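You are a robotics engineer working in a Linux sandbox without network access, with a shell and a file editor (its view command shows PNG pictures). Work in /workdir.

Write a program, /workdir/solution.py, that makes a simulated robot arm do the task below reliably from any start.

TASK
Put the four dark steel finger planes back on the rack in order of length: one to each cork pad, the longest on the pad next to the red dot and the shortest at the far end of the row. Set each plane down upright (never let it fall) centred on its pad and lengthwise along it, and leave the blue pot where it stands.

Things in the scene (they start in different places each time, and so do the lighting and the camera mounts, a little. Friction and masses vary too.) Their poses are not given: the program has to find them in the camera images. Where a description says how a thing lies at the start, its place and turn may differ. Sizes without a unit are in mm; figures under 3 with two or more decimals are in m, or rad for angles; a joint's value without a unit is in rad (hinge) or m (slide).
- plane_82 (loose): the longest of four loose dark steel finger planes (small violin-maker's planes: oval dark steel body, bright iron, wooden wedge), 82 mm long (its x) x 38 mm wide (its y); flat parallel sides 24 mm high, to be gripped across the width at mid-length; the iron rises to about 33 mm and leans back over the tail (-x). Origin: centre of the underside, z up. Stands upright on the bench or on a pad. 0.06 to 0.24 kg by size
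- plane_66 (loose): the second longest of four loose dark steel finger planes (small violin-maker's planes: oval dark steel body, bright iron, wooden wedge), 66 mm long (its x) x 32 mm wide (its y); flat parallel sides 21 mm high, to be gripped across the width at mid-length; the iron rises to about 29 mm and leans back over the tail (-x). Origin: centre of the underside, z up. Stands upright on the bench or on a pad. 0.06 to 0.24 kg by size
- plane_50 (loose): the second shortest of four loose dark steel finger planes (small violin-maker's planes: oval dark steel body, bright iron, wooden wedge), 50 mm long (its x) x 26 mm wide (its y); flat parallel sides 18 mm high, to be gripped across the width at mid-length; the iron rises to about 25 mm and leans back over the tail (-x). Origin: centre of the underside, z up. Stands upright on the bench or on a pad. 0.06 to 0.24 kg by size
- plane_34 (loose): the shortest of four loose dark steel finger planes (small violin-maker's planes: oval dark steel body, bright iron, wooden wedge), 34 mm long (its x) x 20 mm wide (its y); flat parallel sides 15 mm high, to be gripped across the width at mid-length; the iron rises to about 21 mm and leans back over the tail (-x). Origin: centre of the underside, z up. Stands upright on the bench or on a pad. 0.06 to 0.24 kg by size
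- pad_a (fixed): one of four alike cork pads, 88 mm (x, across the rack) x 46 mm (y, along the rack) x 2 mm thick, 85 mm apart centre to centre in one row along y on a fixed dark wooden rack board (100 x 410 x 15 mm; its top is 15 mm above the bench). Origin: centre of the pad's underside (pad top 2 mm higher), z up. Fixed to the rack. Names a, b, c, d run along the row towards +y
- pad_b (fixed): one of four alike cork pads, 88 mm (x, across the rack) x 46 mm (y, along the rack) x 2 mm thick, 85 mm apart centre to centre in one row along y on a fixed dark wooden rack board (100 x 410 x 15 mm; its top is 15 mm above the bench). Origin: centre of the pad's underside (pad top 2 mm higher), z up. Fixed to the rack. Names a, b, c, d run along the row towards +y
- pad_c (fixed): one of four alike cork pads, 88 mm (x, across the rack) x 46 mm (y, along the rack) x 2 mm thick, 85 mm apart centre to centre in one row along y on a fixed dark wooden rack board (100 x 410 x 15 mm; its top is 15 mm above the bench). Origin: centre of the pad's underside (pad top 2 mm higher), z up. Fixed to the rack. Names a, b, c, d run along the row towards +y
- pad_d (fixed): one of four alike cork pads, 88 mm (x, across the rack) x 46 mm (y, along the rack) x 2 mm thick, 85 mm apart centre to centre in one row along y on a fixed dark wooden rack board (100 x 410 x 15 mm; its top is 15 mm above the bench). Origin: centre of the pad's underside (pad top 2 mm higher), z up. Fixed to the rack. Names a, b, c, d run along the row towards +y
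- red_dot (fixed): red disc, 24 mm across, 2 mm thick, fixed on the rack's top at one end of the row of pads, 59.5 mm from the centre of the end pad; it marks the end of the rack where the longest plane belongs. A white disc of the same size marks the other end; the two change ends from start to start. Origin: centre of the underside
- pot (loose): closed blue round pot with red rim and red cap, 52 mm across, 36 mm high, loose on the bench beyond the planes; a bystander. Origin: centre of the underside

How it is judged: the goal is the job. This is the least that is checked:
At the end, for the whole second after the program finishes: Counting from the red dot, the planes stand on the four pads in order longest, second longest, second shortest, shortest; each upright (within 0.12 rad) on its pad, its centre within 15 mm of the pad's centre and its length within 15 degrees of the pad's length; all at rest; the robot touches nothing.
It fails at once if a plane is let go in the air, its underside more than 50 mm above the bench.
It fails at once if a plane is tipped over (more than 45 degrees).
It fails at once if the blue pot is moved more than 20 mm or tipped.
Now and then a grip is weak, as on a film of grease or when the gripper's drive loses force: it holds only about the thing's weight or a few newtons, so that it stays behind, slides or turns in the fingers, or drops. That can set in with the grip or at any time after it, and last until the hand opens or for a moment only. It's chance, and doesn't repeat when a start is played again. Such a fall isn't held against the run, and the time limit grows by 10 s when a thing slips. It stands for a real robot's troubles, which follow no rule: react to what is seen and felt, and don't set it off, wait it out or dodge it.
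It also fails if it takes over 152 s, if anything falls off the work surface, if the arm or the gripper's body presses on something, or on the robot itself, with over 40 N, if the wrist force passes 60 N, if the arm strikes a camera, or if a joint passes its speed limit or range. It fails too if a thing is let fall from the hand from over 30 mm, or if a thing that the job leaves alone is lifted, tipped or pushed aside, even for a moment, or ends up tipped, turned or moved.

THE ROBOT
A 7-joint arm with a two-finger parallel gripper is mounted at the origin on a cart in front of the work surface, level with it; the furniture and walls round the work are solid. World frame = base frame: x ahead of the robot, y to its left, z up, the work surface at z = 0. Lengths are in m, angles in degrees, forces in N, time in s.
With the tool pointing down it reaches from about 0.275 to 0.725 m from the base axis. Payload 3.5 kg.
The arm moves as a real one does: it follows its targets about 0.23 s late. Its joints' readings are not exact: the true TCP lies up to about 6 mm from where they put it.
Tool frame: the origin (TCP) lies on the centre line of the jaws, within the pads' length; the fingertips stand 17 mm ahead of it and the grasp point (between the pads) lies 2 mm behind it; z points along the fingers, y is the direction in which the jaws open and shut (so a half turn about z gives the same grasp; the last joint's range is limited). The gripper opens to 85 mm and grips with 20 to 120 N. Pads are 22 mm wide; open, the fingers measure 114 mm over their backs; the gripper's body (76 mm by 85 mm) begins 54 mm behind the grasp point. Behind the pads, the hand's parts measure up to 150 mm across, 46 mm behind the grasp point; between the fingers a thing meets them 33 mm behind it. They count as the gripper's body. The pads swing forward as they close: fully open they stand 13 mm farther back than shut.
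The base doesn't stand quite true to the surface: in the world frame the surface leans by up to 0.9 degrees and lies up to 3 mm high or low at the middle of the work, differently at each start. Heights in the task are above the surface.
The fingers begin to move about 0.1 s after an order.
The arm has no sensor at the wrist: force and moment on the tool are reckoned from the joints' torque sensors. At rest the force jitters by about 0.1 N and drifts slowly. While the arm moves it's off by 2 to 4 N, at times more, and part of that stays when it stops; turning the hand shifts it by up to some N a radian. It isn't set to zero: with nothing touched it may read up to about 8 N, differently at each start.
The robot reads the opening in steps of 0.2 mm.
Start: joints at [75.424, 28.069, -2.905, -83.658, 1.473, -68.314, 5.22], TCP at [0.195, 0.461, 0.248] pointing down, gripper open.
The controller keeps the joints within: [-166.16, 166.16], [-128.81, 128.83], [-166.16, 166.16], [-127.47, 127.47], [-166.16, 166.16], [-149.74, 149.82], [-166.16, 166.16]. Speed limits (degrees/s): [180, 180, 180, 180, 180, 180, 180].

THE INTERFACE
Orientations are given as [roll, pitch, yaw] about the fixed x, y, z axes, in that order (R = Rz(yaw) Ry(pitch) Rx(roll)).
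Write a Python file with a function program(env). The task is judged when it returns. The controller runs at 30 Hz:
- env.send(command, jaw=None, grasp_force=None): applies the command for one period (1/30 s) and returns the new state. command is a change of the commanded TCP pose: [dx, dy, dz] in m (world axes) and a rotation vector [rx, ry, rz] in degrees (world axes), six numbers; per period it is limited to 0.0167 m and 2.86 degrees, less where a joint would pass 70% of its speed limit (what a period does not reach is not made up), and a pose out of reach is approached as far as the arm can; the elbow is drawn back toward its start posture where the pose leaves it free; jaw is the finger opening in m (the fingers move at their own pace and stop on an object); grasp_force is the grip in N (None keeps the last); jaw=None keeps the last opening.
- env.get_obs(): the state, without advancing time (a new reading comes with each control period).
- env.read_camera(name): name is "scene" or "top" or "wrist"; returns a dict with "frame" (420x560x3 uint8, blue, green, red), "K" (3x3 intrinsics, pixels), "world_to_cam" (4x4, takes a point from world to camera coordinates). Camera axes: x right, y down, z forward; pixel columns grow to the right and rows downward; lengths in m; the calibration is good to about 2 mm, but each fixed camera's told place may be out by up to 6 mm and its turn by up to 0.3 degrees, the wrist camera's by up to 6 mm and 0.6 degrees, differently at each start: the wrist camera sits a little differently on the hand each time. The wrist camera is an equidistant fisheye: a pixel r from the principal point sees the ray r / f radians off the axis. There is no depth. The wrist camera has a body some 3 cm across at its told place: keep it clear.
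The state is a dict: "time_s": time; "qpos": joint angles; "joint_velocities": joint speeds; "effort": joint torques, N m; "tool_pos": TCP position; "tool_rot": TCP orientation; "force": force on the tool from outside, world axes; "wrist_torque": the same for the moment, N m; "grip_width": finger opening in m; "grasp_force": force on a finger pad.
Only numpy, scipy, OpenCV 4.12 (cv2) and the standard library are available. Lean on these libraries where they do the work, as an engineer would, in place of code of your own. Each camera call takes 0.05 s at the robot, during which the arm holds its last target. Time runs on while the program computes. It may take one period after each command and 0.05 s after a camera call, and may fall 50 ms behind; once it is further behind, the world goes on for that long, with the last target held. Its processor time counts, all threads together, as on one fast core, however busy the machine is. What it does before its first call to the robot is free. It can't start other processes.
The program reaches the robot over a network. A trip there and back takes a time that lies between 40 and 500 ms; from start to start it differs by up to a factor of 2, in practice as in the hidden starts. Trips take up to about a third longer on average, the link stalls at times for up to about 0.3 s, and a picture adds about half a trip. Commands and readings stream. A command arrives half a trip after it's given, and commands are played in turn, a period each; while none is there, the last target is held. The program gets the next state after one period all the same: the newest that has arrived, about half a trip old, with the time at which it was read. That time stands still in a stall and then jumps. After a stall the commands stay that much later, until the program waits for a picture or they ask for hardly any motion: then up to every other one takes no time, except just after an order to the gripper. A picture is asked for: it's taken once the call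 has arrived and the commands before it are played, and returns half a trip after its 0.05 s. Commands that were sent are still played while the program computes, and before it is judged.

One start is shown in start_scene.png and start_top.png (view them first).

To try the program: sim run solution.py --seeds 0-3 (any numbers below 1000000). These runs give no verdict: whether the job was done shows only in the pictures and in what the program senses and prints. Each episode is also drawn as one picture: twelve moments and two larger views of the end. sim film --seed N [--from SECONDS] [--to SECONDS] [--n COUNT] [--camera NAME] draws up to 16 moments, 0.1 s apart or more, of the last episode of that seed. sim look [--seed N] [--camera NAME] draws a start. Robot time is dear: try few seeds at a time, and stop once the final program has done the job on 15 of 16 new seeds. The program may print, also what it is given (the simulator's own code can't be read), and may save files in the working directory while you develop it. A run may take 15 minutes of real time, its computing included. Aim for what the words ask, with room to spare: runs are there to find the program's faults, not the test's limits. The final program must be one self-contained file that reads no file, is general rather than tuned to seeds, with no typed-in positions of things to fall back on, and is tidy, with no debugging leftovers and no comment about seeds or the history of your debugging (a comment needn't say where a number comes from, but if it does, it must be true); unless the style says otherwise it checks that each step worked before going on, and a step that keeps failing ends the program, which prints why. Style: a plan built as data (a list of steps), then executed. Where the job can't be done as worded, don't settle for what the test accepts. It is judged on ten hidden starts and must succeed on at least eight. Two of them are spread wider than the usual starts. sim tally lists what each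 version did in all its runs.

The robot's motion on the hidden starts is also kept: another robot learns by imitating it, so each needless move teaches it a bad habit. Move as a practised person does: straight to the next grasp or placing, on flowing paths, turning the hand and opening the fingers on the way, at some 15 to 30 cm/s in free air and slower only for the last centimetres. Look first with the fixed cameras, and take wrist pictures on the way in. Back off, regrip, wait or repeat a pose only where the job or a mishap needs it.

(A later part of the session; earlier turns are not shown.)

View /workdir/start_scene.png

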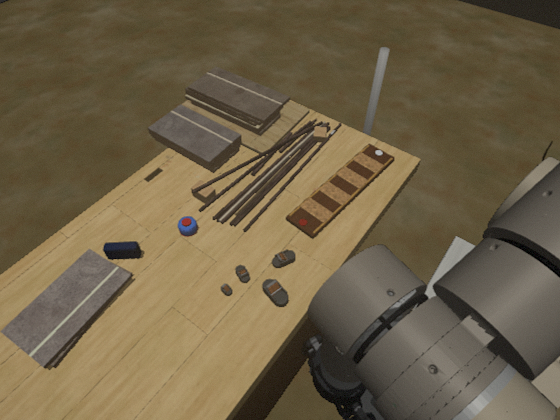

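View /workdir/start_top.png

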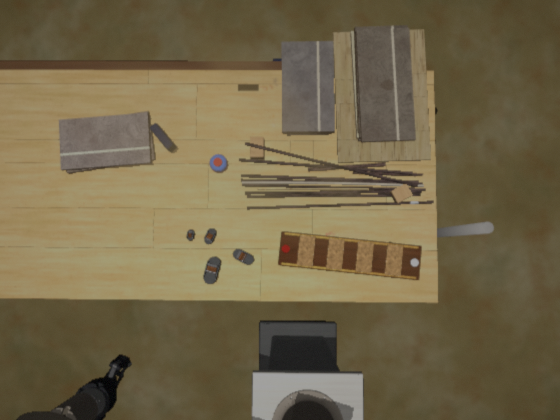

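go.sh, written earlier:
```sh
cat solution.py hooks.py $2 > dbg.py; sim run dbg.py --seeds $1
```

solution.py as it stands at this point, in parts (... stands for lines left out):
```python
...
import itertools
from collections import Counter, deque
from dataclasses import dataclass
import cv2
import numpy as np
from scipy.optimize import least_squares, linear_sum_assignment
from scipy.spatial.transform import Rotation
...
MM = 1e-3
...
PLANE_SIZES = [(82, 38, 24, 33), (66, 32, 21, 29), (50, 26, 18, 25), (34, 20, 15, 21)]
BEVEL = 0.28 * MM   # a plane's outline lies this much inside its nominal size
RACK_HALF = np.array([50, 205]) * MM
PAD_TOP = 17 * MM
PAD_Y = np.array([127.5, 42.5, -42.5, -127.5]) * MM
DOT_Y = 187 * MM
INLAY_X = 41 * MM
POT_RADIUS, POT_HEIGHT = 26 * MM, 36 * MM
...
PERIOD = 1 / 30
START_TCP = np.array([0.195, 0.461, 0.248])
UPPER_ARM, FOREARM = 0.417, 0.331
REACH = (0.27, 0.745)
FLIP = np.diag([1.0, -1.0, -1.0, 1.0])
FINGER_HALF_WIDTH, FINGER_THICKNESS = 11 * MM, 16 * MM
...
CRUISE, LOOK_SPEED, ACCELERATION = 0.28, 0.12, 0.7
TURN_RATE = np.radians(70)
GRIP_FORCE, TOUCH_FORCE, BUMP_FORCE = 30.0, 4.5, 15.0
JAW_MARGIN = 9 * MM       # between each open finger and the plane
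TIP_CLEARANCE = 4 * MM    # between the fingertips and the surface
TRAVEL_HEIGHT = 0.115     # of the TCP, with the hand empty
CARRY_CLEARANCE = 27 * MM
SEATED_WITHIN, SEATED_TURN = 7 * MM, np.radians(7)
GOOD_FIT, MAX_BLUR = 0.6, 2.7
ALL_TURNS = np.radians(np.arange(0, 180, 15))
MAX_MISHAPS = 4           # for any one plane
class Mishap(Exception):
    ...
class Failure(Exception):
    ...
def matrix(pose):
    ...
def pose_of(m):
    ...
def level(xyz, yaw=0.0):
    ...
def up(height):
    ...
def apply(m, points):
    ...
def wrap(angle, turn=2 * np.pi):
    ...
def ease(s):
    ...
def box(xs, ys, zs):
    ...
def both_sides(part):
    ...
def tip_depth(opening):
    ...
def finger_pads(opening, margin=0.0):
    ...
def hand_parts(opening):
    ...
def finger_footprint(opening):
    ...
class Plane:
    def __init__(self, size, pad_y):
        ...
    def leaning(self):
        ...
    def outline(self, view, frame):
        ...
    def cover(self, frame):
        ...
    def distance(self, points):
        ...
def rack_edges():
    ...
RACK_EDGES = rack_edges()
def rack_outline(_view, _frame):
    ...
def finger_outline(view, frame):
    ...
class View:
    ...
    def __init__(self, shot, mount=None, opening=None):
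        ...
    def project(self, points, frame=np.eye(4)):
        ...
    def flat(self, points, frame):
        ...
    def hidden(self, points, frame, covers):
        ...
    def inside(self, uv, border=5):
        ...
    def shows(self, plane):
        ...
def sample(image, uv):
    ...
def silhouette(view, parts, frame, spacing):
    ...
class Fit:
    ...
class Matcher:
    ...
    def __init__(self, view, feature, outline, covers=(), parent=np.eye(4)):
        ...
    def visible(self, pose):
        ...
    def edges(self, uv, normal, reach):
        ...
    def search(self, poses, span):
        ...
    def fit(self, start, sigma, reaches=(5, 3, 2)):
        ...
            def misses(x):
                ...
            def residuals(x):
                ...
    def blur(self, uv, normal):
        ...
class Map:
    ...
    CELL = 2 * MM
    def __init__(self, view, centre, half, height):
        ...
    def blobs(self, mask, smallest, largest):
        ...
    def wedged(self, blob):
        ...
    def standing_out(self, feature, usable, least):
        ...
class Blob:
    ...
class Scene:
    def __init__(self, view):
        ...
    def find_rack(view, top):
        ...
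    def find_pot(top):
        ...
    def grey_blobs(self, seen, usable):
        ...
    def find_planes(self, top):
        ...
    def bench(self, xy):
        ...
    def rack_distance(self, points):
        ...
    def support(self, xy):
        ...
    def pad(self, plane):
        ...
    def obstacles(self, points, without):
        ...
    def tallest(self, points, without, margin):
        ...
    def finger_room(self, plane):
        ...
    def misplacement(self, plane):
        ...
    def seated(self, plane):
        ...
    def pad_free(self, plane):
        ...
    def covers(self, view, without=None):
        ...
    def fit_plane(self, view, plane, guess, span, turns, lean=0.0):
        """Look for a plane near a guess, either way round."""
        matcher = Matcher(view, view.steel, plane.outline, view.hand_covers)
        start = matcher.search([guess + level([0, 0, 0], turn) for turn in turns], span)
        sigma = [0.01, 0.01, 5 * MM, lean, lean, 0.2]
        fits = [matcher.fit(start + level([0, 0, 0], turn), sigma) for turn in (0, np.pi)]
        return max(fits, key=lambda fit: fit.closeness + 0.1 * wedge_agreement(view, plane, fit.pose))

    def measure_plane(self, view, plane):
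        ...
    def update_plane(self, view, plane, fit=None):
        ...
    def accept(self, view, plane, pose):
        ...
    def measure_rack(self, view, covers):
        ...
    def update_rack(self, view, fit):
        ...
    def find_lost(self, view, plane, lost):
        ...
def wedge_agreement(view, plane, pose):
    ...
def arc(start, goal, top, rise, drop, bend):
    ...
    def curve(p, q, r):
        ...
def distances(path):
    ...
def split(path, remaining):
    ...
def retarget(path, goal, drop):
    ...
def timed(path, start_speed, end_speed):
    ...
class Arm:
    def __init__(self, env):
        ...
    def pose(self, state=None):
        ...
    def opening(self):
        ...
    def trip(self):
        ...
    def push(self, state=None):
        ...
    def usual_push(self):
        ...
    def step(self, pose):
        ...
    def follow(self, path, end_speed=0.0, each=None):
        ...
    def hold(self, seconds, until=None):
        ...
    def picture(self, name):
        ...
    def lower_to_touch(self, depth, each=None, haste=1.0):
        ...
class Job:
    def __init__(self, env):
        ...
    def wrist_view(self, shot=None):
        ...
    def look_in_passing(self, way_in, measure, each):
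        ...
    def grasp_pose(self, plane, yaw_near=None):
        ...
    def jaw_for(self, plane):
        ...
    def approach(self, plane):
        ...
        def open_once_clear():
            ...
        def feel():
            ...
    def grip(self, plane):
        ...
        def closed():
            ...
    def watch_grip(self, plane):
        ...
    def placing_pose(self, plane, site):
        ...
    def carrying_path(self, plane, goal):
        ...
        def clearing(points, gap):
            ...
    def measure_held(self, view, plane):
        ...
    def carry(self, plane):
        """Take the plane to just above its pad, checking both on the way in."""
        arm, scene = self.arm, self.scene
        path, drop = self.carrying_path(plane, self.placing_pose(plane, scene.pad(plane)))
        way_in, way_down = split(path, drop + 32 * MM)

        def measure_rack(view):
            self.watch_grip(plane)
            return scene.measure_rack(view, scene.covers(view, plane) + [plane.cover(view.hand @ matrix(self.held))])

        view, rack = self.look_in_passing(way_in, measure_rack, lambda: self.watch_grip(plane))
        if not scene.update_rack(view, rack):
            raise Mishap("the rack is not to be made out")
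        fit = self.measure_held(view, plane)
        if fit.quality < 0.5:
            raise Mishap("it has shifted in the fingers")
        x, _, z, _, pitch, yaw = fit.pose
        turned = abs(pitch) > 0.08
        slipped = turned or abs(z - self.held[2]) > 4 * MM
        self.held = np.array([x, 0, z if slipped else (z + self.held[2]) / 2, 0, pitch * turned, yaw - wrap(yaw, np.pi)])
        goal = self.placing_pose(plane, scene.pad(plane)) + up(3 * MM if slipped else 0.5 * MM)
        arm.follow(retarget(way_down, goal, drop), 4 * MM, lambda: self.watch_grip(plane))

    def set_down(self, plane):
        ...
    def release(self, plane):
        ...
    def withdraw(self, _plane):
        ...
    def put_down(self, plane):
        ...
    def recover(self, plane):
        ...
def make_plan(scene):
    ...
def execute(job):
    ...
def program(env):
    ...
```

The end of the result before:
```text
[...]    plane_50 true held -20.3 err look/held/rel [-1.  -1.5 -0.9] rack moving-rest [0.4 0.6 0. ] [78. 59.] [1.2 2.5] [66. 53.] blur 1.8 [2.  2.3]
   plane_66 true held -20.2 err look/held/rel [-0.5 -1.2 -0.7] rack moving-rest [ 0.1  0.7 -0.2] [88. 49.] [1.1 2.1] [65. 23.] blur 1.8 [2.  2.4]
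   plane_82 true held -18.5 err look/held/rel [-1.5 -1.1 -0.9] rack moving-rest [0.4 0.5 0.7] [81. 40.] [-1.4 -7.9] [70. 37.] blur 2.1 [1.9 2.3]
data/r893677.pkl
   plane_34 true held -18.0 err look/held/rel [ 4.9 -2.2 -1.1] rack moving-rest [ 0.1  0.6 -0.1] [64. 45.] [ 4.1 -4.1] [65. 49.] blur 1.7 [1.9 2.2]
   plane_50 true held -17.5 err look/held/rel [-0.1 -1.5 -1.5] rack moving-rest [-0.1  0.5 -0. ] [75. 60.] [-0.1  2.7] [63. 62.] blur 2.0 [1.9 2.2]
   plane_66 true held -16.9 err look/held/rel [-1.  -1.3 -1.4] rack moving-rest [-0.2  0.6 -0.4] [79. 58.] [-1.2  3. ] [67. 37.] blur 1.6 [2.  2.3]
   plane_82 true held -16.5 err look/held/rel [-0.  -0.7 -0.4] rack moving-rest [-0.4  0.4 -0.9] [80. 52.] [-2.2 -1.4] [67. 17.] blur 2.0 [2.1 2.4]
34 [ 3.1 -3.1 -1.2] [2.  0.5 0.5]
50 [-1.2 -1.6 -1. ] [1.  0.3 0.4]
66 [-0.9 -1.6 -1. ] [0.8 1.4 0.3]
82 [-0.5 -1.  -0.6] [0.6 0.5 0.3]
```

```bash
cd /workdir; sed -i 's/fit.closeness + 0.1 \* wedge_agreement/fit.closeness + 0.15 * wedge_agreement/; s/ + up(3 \* MM if slipped else 0.5 \* MM)/ + up(3 * MM * slipped)/' solution.py; sh go.sh 15,20,200-202
```

```text
seed 15: ran (33.14 s, 0.39 s of it while the program computed)
  peaks (forces smoothed over 0.04 s; joint_speed as a share of its limit): {'wrist_N': 30.59, 'joint_speed': 0.48}
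  printed:
    start 0.3 trip 0.05 mount [0.1 5.2 5.9] read [193.4 460.3 244.1]
       fit plane_34 [507.9 370.7 -18.2   0.    0.  104.9] 0.83 0.51 4.2
       fit plane_34 [503.  381.7   7.7   0.    0.  284.5] 0.87 0.7 2.0
       fit plane_82 [511.9 495.4   2.4   0.    0.  318.3] 1.0 0.86 1.5
    3.9 grip plane_34 18.9 held [   0.3    0.   -22.3    0.     0.  -180. ] err [ 0.  -0.3  1.2 -0. ] dFz 3.6
       rack [486.2  88.5  -1.3   1.   -0.  350.1] 1.0 2.1
       held [  -1.3    0.3  -26.2    0.     2.8 -179.4] 1.0 0.84 3.0
    7.9 touch-pred 0.3 steps 14
    8.3 released [  -0.1   -0.3   -0.8 -178.1] peak dFz 32.5
       fit plane_50 [401.3 277.9  -1.1   0.    0.    0.6] 0.94 0.76 1.9
    12.2 grip plane_50 25.2 held [ -0.1   0.  -22.5   0.    0.1  -0. ] err [ 0.1  0.4  1.6 -0.1] dFz 8.0
       rack [486.1  89.2  -1.5   1.1  -0.1 350.1] 1.0 2.0
       held [ -0.1   0.4 -23.5   0.   -0.4  -0.2] 0.9 0.64 2.1
    15.4 touch-pred -0.8 steps 22
    15.8 released [ 0.5 -0.3 -0.6  0.7] peak dFz 16.7
       fit plane_66 [646.5 284.7   1.4   0.    0.  101.9] 0.98 0.76 1.7
    19.4 grip plane_66 31.2 held [  -0.4    0.   -21.7    0.    -0.  -180. ] err [ 0.3 -0.3  1.3 -0.1] dFz 12.5
       rack [485.1  89.9  -2.    1.2  -0.1 350.3] 0.99 2.0
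       held [   0.1    0.1  -22.2    0.    -0.3 -180.3] 0.92 0.64 1.9
    22.4 touch-pred -0.1 steps 16
    22.8 released [  -0.7   -0.6   -0.5 -179.3] peak dFz 18.7
       fit plane_82 [511.5 496.    3.1   0.    0.  318.3] 0.89 0.64 2.0
    26.6 grip plane_82 37.4 held [  0.1   0.  -21.4   0.    0.   -0. ] err [ 0.   0.2  1.7 -0. ] dFz 6.7
       rack [484.7  90.3  -2.9   1.2  -0.  350.2] 1.0 2.0
       held [  0.7   0.1 -21.7   0.    1.1   0.3] 0.91 0.6 1.9
    29.7 touch-pred -0.5 steps 18
    30.2 released [-0.5 -1.  -0.9  0.3] peak dFz 15.7
       rack [485.   90.8  -2.    1.2  -0.2 350.1] 1.0 1.7
       fit plane_82 [505.8 215.2  16.1   0.    0.   -9.1] 0.89 0.58 2.2
       fit plane_66 [ 492.   131.7   17.2    0.     0.  -189.2] 0.92 0.55 2.1
       fit plane_50 [478.5  48.6  13.5   0.    0.  -10.5] 0.98 0.77 2.2
       fit plane_34 [ 462.7  -35.9   10.7    0.     0.  -191.1] 0.88 0.54 1.5
    31.7 final [array([1.5, 0.8]), array([0.8, 0.7]), array([1.2, 0.7]), array([0.5, 1.2])]
    Done: the four planes stand on their pads in order.
    data/r090154.pkl
seed 20: ran (30.54 s, 0.42 s of it while the program computed)
  peaks (forces smoothed over 0.04 s; joint_speed as a share of its limit): {'wrist_N': 39.79, 'joint_speed': 0.5}
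  printed:
    start 0.2 trip 0.05 mount [-0.6 -0.6  4.6] read [192.8 458.1 246.1]
       fit plane_34 [546.  354.3   0.4   0.    0.   50.1] 0.9 0.66 1.7
       fit plane_50 [ 595.8  322.8   -1.6    0.     0.  -152.2] 0.98 0.78 2.0
    3.7 grip plane_34 18.9 held [ -0.4   0.  -23.    0.    0.1  -0. ] err [ 0.5  0.   1.9 -0. ] dFz 7.2
       rack [446.6  -0.8   1.1  -0.4  -0.6   0.2] 1.0 1.8
       held [ -1.7   0.6 -25.5   0.    0.1   0.7] 0.95 0.64 2.0
    7.6 touch-pred -1.2 steps 33
    8.2 released [ 0.3 -0.3 -1.   1.1] peak dFz 36.8
       fit plane_50 [ 596.3  322.5    0.     0.     0.  -151.5] 0.99 0.74 1.9
       fit plane_66 [519.1 265.   -2.1   0.    0.  128.9] 0.96 0.72 2.1
    11.8 grip plane_50 25.2 held [  -0.4    0.   -22.7    0.    -0.1 -180. ] err [ 0.4  0.1  1.8 -0. ] dFz 0.1
       rack [446.8  -0.1   1.1  -0.2  -0.7   0.2] 0.99 1.8
       held [  -0.6    0.3  -23.1    0.     0.7 -179.5] 0.93 0.66 2.2
    15.0 touch-pred -1.1 steps 24
    15.4 released [   0.3   -0.2   -0.7 -179.5] peak dFz 20.7
       fit plane_66 [520.5 265.8  -1.4   0.    0.  130.4] 0.95 0.69 1.6
    18.4 grip plane_66 31.2 held [  -0.6    0.   -21.9    0.    -0.1 -180. ] err [ 0.5 -0.3  1.5 -0. ] dFz 16.2
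       rack [446.7   0.7   0.6  -0.1  -0.8   0.1] 1.0 1.9
       held [   0.1    0.1  -21.6    0.     1.  -179.6] 0.98 0.62 2.2
    20.8 touch-pred -0.0 steps 16
    21.2 released [  -1.    -0.7   -0.4 -179.9] peak dFz 23.8
       fit plane_82 [442.8 363.8  -2.    0.    0.  290.2] 0.95 0.69 2.0
    24.4 grip plane_82 37.4 held [ -0.4   0.  -20.5   0.    0.   -0. ] err [ 0.1 -0.3  0.7 -0. ] dFz 16.6
       rack [446.2   1.4  -0.7  -0.1  -0.6   0.1] 1.0 2.0
       held [ -0.1   0.2 -21.7   0.    0.2   0. ] 0.92 0.61 1.7
    27.1 touch-pred 0.6 steps 14
    27.6 released [-0.5 -0.8 -0.2  0.3] peak dFz 29.1
       rack [446.7   1.    0.8  -0.2  -1.    0.2] 1.0 1.8
       fit plane_82 [444.8 128.9  14.7   0.    0.    0.3] 0.93 0.58 1.8
       fit plane_66 [ 445.6   43.6   17.4    0.     0.  -180.3] 0.93 0.75 2.6
       fit plane_50 [ 446.4  -41.7   15.4    0.     0.  -181.3] 0.99 0.72 2.3
       fit plane_34 [ 448.6 -123.7   22.1    0.     0.    -0.3] 0.84 0.55 1.7
    29.1 final [array([0.7, 0.1]), array([0.5, 0.5]), array([1. , 1.5]), array([0.6, 0.5])]
    Done: the four planes stand on their pads in order.
    data/r893677.pkl
seed 200: ran (30.6 s, 1.55 s of it while the program computed)
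  peaks (forces smoothed over 0.04 s; joint_speed as a share of its limit): {'wrist_N': 20.53, 'joint_speed': 0.46}
  printed:
    start 0.2 trip 0.04 mount [0.2 1.2 0.3] read [192.8 458.2 246.1]
       fit plane_34 [472.  296.4 -10.    0.    0.  266.6] 0.99 0.74 2.8
       fit plane_34 [470.6 300.6   4.9   0.    0.   86.9] 0.95 0.86 1.7
       fit plane_50 [430.6 362.9   0.1   0.    0.   82.1] 1.0 0.78 1.6
    3.8 grip plane_34 18.9 held [  0.4   0.  -23.    0.    0.   -0. ] err [ 1.1 -0.5  1.9 -0. ] dFz 7.9
       rack [ 493.9 -156.     1.9    0.2   -1.2  351. ] 0.99 1.9
       held [ -1.7   0.5 -26.9   0.    2.7 180.6] 1.0 0.73 3.2
    8.0 touch-pred -0.4 steps 16
    8.4 released [  0.1  -0.3  -1.5 182.9] peak dFz 21.5
       fit plane_50 [431.2 362.6  -1.6   0.    0.   82.4] 1.0 0.77 1.7
    13.1 grip plane_50 25.2 held [  -0.3    0.   -21.7    0.    -0.  -180. ] err [ 0.2 -0.3  0.9 -0. ] dFz 11.6
       rack [ 494.6 -155.4    1.7    0.3   -1.3  350.9] 1.0 1.9
       held [  -1.3    0.4  -23.6    0.     0.9 -180.4] 1.0 0.77 2.0
    17.4 touch-pred 0.0 steps 22
    18.0 released [   0.2   -0.4   -1.1 -178.9] peak dFz 22.0
       fit plane_66 [471.8 178.9  -1.    0.    0.    3. ] 0.97 0.73 1.8
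       fit plane_82 [563.1 160.8   2.5   0.    0.  100.1] 1.0 0.69 1.6
    22.0 grip plane_66 31.2 held [  0.3   0.  -21.9   0.    0.1   0. ] err [-0.3 -0.5  1.5 -0.1] dFz 11.6
    22.5 s, carry plane_66: it slipped from the fingers
       fit plane_82 [563.3 161.4   2.8   0.    0.  100.2] 1.0 0.8 1.6
       fit plane_66 [ 337.7   27.6   -0.8    0.     0.  -112.7] 0.0 0.0 0.0
       fit plane_66 [ 337.7   27.6   -0.8    0.     0.  -112.7] 0.0 0.0 0.0
       fit plane_66 [366.4 -41.2  -0.5   0.    0.   92.4] 0.09 0.07 3.5
       fit plane_66 [366.8 -43.4  -0.8   7.6   4.6 272. ] 0.09 0.09 3.5
       fit plane_82 [563.6 161.8   3.    0.    0.  100.3] 1.0 0.86 1.4
       fit plane_66 [426.2 191.2  -5.3   0.    0.  398.7] 0.19 0.13 2.4
       fit plane_66 [422.9 196.1  -5.6 -15.6   0.1 575.2] 0.32 0.24 2.2
       fit plane_66 [545.6 286.8   4.8   0.    0.  293.7] 0.24 0.16 2.0
       fit plane_66 [545.7 285.    7.  -15.7  -7.9 475.5] 0.24 0.17 2.1
       fit plane_66 [510.5 357.9   2.6   0.    0.  116.1] 0.29 0.22 2.0
       fit plane_66 [512.8 353.5   5.3   8.3   3.7 296.9] 0.3 0.24 2.1
       fit plane_66 [384.  380.   -3.4   0.    0.  450.3] 0.18 0.17 2.1
       fit plane_66 [374.8 373.7  -3.  -29.8  -1.5 631.6] 0.31 0.28 2.0
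       fit plane_82 [563.8 161.9   3.1   0.    0.  100.1] 1.0 0.85 1.5
       fit plane_66 [397.  172.1   1.4   0.    0.  385.1] 0.35 0.24 2.0
       fit plane_66 [398.6 179.2   1.7 -18.    0.9 565.2] 0.31 0.23 2.0
       fit plane_66 [549.8 280.7   3.3   0.    0.  116.4] 0.26 0.16 2.3
       fit plane_66 [551.2 278.1   5.2  -7.7  -3.7 117.2] 0.31 0.25 2.4
       fit plane_66 [293.6 290.4  -2.3   0.    0.  227.6] 0.0 0.0 0.0
       fit plane_66 [293.6 290.4  -2.3   0.    0.  227.6] 0.0 0.0 0.0
       fit plane_66 [383.  375.8  -2.9   0.    0.  261.9] 0.14 0.08 2.6
       fit plane_66 [376.5 371.3  -1.5  28.1  -4.8 447.5] 0.32 0.3 2.0
       fit plane_50 [ 490.6 -196.5   21.     0.     0.  -190.1] 0.98 0.73 1.0
       fit plane_34 [ 476.9 -280.5   17.9    0.     0.   169.2] 1.0 0.79 1.2
       fit plane_66 [530.5  69.9   4.5   0.    0.  351.9] 0.26 0.24 2.2
       fit plane_66 [525.2  64.    6.7 -22.    9.1 358.1] 0.29 0.26 2.2
       fit plane_66 [424.5  66.6   2.6   0.    0.  346.2] 0.25 0.2 2.1
       fit plane_66 [421.7  64.    4.5 -11.8  13.4 352.7] 0.24 0.2 2.0
       fit plane_66 [600.4  17.   -0.    0.    0.  302.4] 0.31 0.2 1.7
       fit plane_66 [599.9  15.   -2.2   9.9   7.2 483.8] 0.37 0.24 1.8
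       fit plane_66 [433.9 -91.5   0.7   0.    0.  440.9] 0.31 0.28 1.7
       fit plane_66 [436.6 -95.5   4.6 -12.7 -16.  434.7] 0.37 0.34 1.6
    Stopped: plane_66 is not to be found standing upright.
    data/r824975.pkl
seed 201: ran (34.36 s, 0.5 s of it while the program computed)
  peaks (forces smoothed over 0.04 s; joint_speed as a share of its limit): {'wrist_N': 24.34, 'joint_speed': 0.39}
  printed:
    start 0.3 trip 0.06 mount [-1.4  0.9 -0.5] read [192.6 457.5 242.3]
       fit plane_34 [419.8 335.1   3.6   0.    0.    2. ] 0.99 0.68 1.2
       fit plane_50 [511.2 477.6  -5.1   0.    0.  221.5] 0.55 0.36 1.6
       fit plane_50 [511.2 477.6  -5.1   0.    0.  221.5] 0.55 0.36 1.6
    3.3 grip plane_34 18.9 held [ -0.4   0.  -22.7   0.    0.1  -0. ] err [ 0.3  0.1  1.5 -0. ] dFz 19.4
       rack [ 474.1 -123.5   -4.3    0.1   -0.8    1. ] 1.0 2.0
       held [ -0.5   0.  -25.2   0.   -0.3   1.9] 0.98 0.71 2.1
    7.1 touch-pred 1.2 steps 14
    7.5 released [ 0.1 -0.5 -1.2  1.5] peak dFz 21.1
       fit plane_50 [507.6 472.3   2.    0.    0.   47. ] 0.99 0.81 1.7
       fit plane_82 [584.3 382.7   2.9   0.    0.  306.2] 0.98 0.72 1.6
       fit plane_66 [623.1 297.7   0.3   0.    0.   31.9] 0.94 0.7 2.0
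    12.1 grip plane_50 25.2 held [ -0.    0.  -22.6   0.    0.1   0. ] err [ 0.3 -0.3  1.7 -0.1] dFz -0.1
       rack [ 473.4 -122.7   -3.4    0.1   -0.9    1.1] 0.99 1.8
       held [ -0.5   0.3 -24.4   0.   -1.4   1. ] 0.93 0.65 1.8
    16.2 touch-pred -0.8 steps 26
    16.8 released [ 0.7 -0.6 -0.6  1.4] peak dFz 18.3
       fit plane_66 [625.4 298.2   1.    0.    0.   33.4] 1.0 0.82 1.8
    20.4 grip plane_66 31.2 held [ -0.3   0.  -22.4   0.    0.1  -0. ] err [ 0.4 -0.2  2.  -0. ] dFz 3.8
       rack [ 472.6 -121.9   -3.1    0.2   -0.9    1.1] 1.0 1.8
       held [ -1.    0.3 -22.6   0.   -1.6   0.2] 0.93 0.69 2.3
    23.8 touch-pred -0.9 steps 25
    24.3 released [ 0.1 -0.4 -1.   0.1] peak dFz 19.0
       fit plane_82 [584.8 381.7   0.5   0.    0.  306.1] 1.0 0.79 1.8
    27.9 grip plane_82 37.4 held [ -0.4   0.  -21.3   0.    0.1  -0. ] err [ 0.4 -0.2  1.5 -0. ] dFz 14.9
       rack [ 471.6 -121.3   -2.8    0.1   -0.9    1.1] 1.0 1.7
       held [ -1.1   0.3 -21.9   0.    0.    0. ] 0.96 0.6 1.8
    30.9 touch-pred -0.5 steps 20
    31.3 released [ 0.7 -0.8 -0.7  0.2] peak dFz 16.8
       rack [ 473.4 -122.6   -3.     0.2   -1.1    1. ] 0.99 1.8
       fit plane_82 [470.2   4.6  13.1   0.    0.    1.8] 0.93 0.66 2.0
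       fit plane_66 [472.4 -80.   14.1   0.    0.    0.7] 0.99 0.7 1.9
       fit plane_50 [ 474.4 -164.6   13.9    0.     0.     1.2] 1.0 0.66 2.0
       fit plane_34 [ 476.3 -248.8   15.5    0.     0.     0.6] 0.98 0.6 2.3
    32.9 final [array([0.6, 0.8]), array([0.3, 0.4]), array([0.8, 0.2]), array([0.4, 0.5])]
    Done: the four planes stand on their pads in order.
    data/r257207.pkl
seed 202: ran (35.14 s, 0.4 s of it while the program computed)
  peaks (forces smoothed over 0.04 s; joint_speed as a share of its limit): {'wrist_N': 19.9, 'joint_speed': 0.44}
  printed:
    start 0.4 trip 0.09 mount [-5.2  2.2  0.1] read [193.3 460.4 244.2]
       fit plane_34 [599.8 307.7   0.2   0.    0.  238.7] 0.94 0.71 1.5
       fit plane_82 [500.6 351.5  -1.3   0.    0.  308. ] 0.98 0.79 1.9
       fit plane_66 [433.8 440.2  -1.    0.    0.   11.5] 1.0 0.79 1.8
       fit plane_50 [398.2 365.9  -2.7   0.    0.  262.8] 0.95 0.7 1.8
    3.9 grip plane_34 19.1 held [  -0.3    0.   -23.     0.    -0.1 -180. ] err [ 0.5 -0.   1.9 -0.1] dFz 3.0
       rack [ 479.4 -108.6   -1.8   -0.2   -0.5    3.7] 1.0 1.9
       held [  -1.9    0.8  -25.     0.     2.5 -179.1] 1.0 0.79 1.7
    7.9 touch-pred -2.3 steps 30
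    8.3 released [   0.3   -0.1   -1.5 -176.7] peak dFz 17.2
       fit plane_50 [399.6 366.9   0.9   0.    0.  263. ] 1.0 0.86 1.5
    12.5 grip plane_50 25.2 held [  -0.1    0.   -22.5    0.    -0.1 -180. ] err [ 0.2  0.1  1.7 -0.1] dFz -0.0
       rack [ 479.8 -108.1   -1.1   -0.1   -0.5    3.6] 0.99 1.8
       held [  -0.7    0.6  -23.5    0.     0.6 -179.3] 0.98 0.7 2.0
    16.4 touch-pred -2.2 steps 30
    16.9 released [   0.1   -0.3   -1.3 -179.1] peak dFz 14.1
       fit plane_66 [434.4 440.6   0.3   0.    0.   11.4] 0.97 0.77 1.9
    20.9 grip plane_66 31.4 held [ -0.4   0.  -22.2   0.    0.1   0. ] err [ 0.3  0.4  1.8 -0. ] dFz 6.6
       rack [ 479.9 -107.3   -0.9   -0.    -0.5    3.6] 1.0 1.7
       held [  0.1   0.2 -21.3   0.   -0.8   0.4] 0.98 0.68 1.6
    24.8 touch-pred -1.3 steps 27
    25.2 released [-0.2 -0.5 -0.5  0.5] peak dFz 20.1
       fit plane_82 [500.5 351.7  -0.9   0.    0.  308.6] 0.99 0.79 1.7
    28.6 grip plane_82 37.4 held [ -0.4   0.  -21.2   0.    0.1  -0. ] err [ 0.5 -0.2  1.5 -0.1] dFz 21.0
       rack [ 479.6 -106.6   -1.    -0.    -0.2    3.6] 1.0 1.7
       held [ -0.2   0.3 -21.2   0.    0.5   0.4] 0.91 0.56 1.6
    31.6 touch-pred -1.0 steps 24
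    32.1 released [ 0.6 -0.5 -0.7  0.1] peak dFz 17.9
       rack [ 480.1 -107.7   -0.9   -0.    -0.5    3.6] 0.99 1.7
       fit plane_82 [472.1  19.7  14.8   0.    0.    3.8] 0.9 0.69 1.9
       fit plane_66 [478.  -65.2  16.4   0.    0.    3.6] 0.91 0.62 1.6
       fit plane_50 [ 483.4 -150.    14.6    0.     0.  -177.1] 0.94 0.71 1.5
       fit plane_34 [ 489.2 -234.3   15.7    0.     0.  -174.6] 0.85 0.55 1.5
    33.7 final [array([0.7, 0.2]), array([0.6, 0.1]), array([1.3, 0.7]), array([1.6, 1.8])]
    Done: the four planes stand on their pads in order.
    data/r550586.pkl
seed 15 drawn, picture: /workdir/pics/film_13_15.png
seed 20 drawn, picture: /workdir/pics/film_13_20.png
seed 200 drawn, picture: /workdir/pics/film_13_200.png
seed 201 drawn, picture: /workdir/pics/film_13_201.png
seed 202 drawn, picture: /workdir/pics/film_13_202.png
5 run
```

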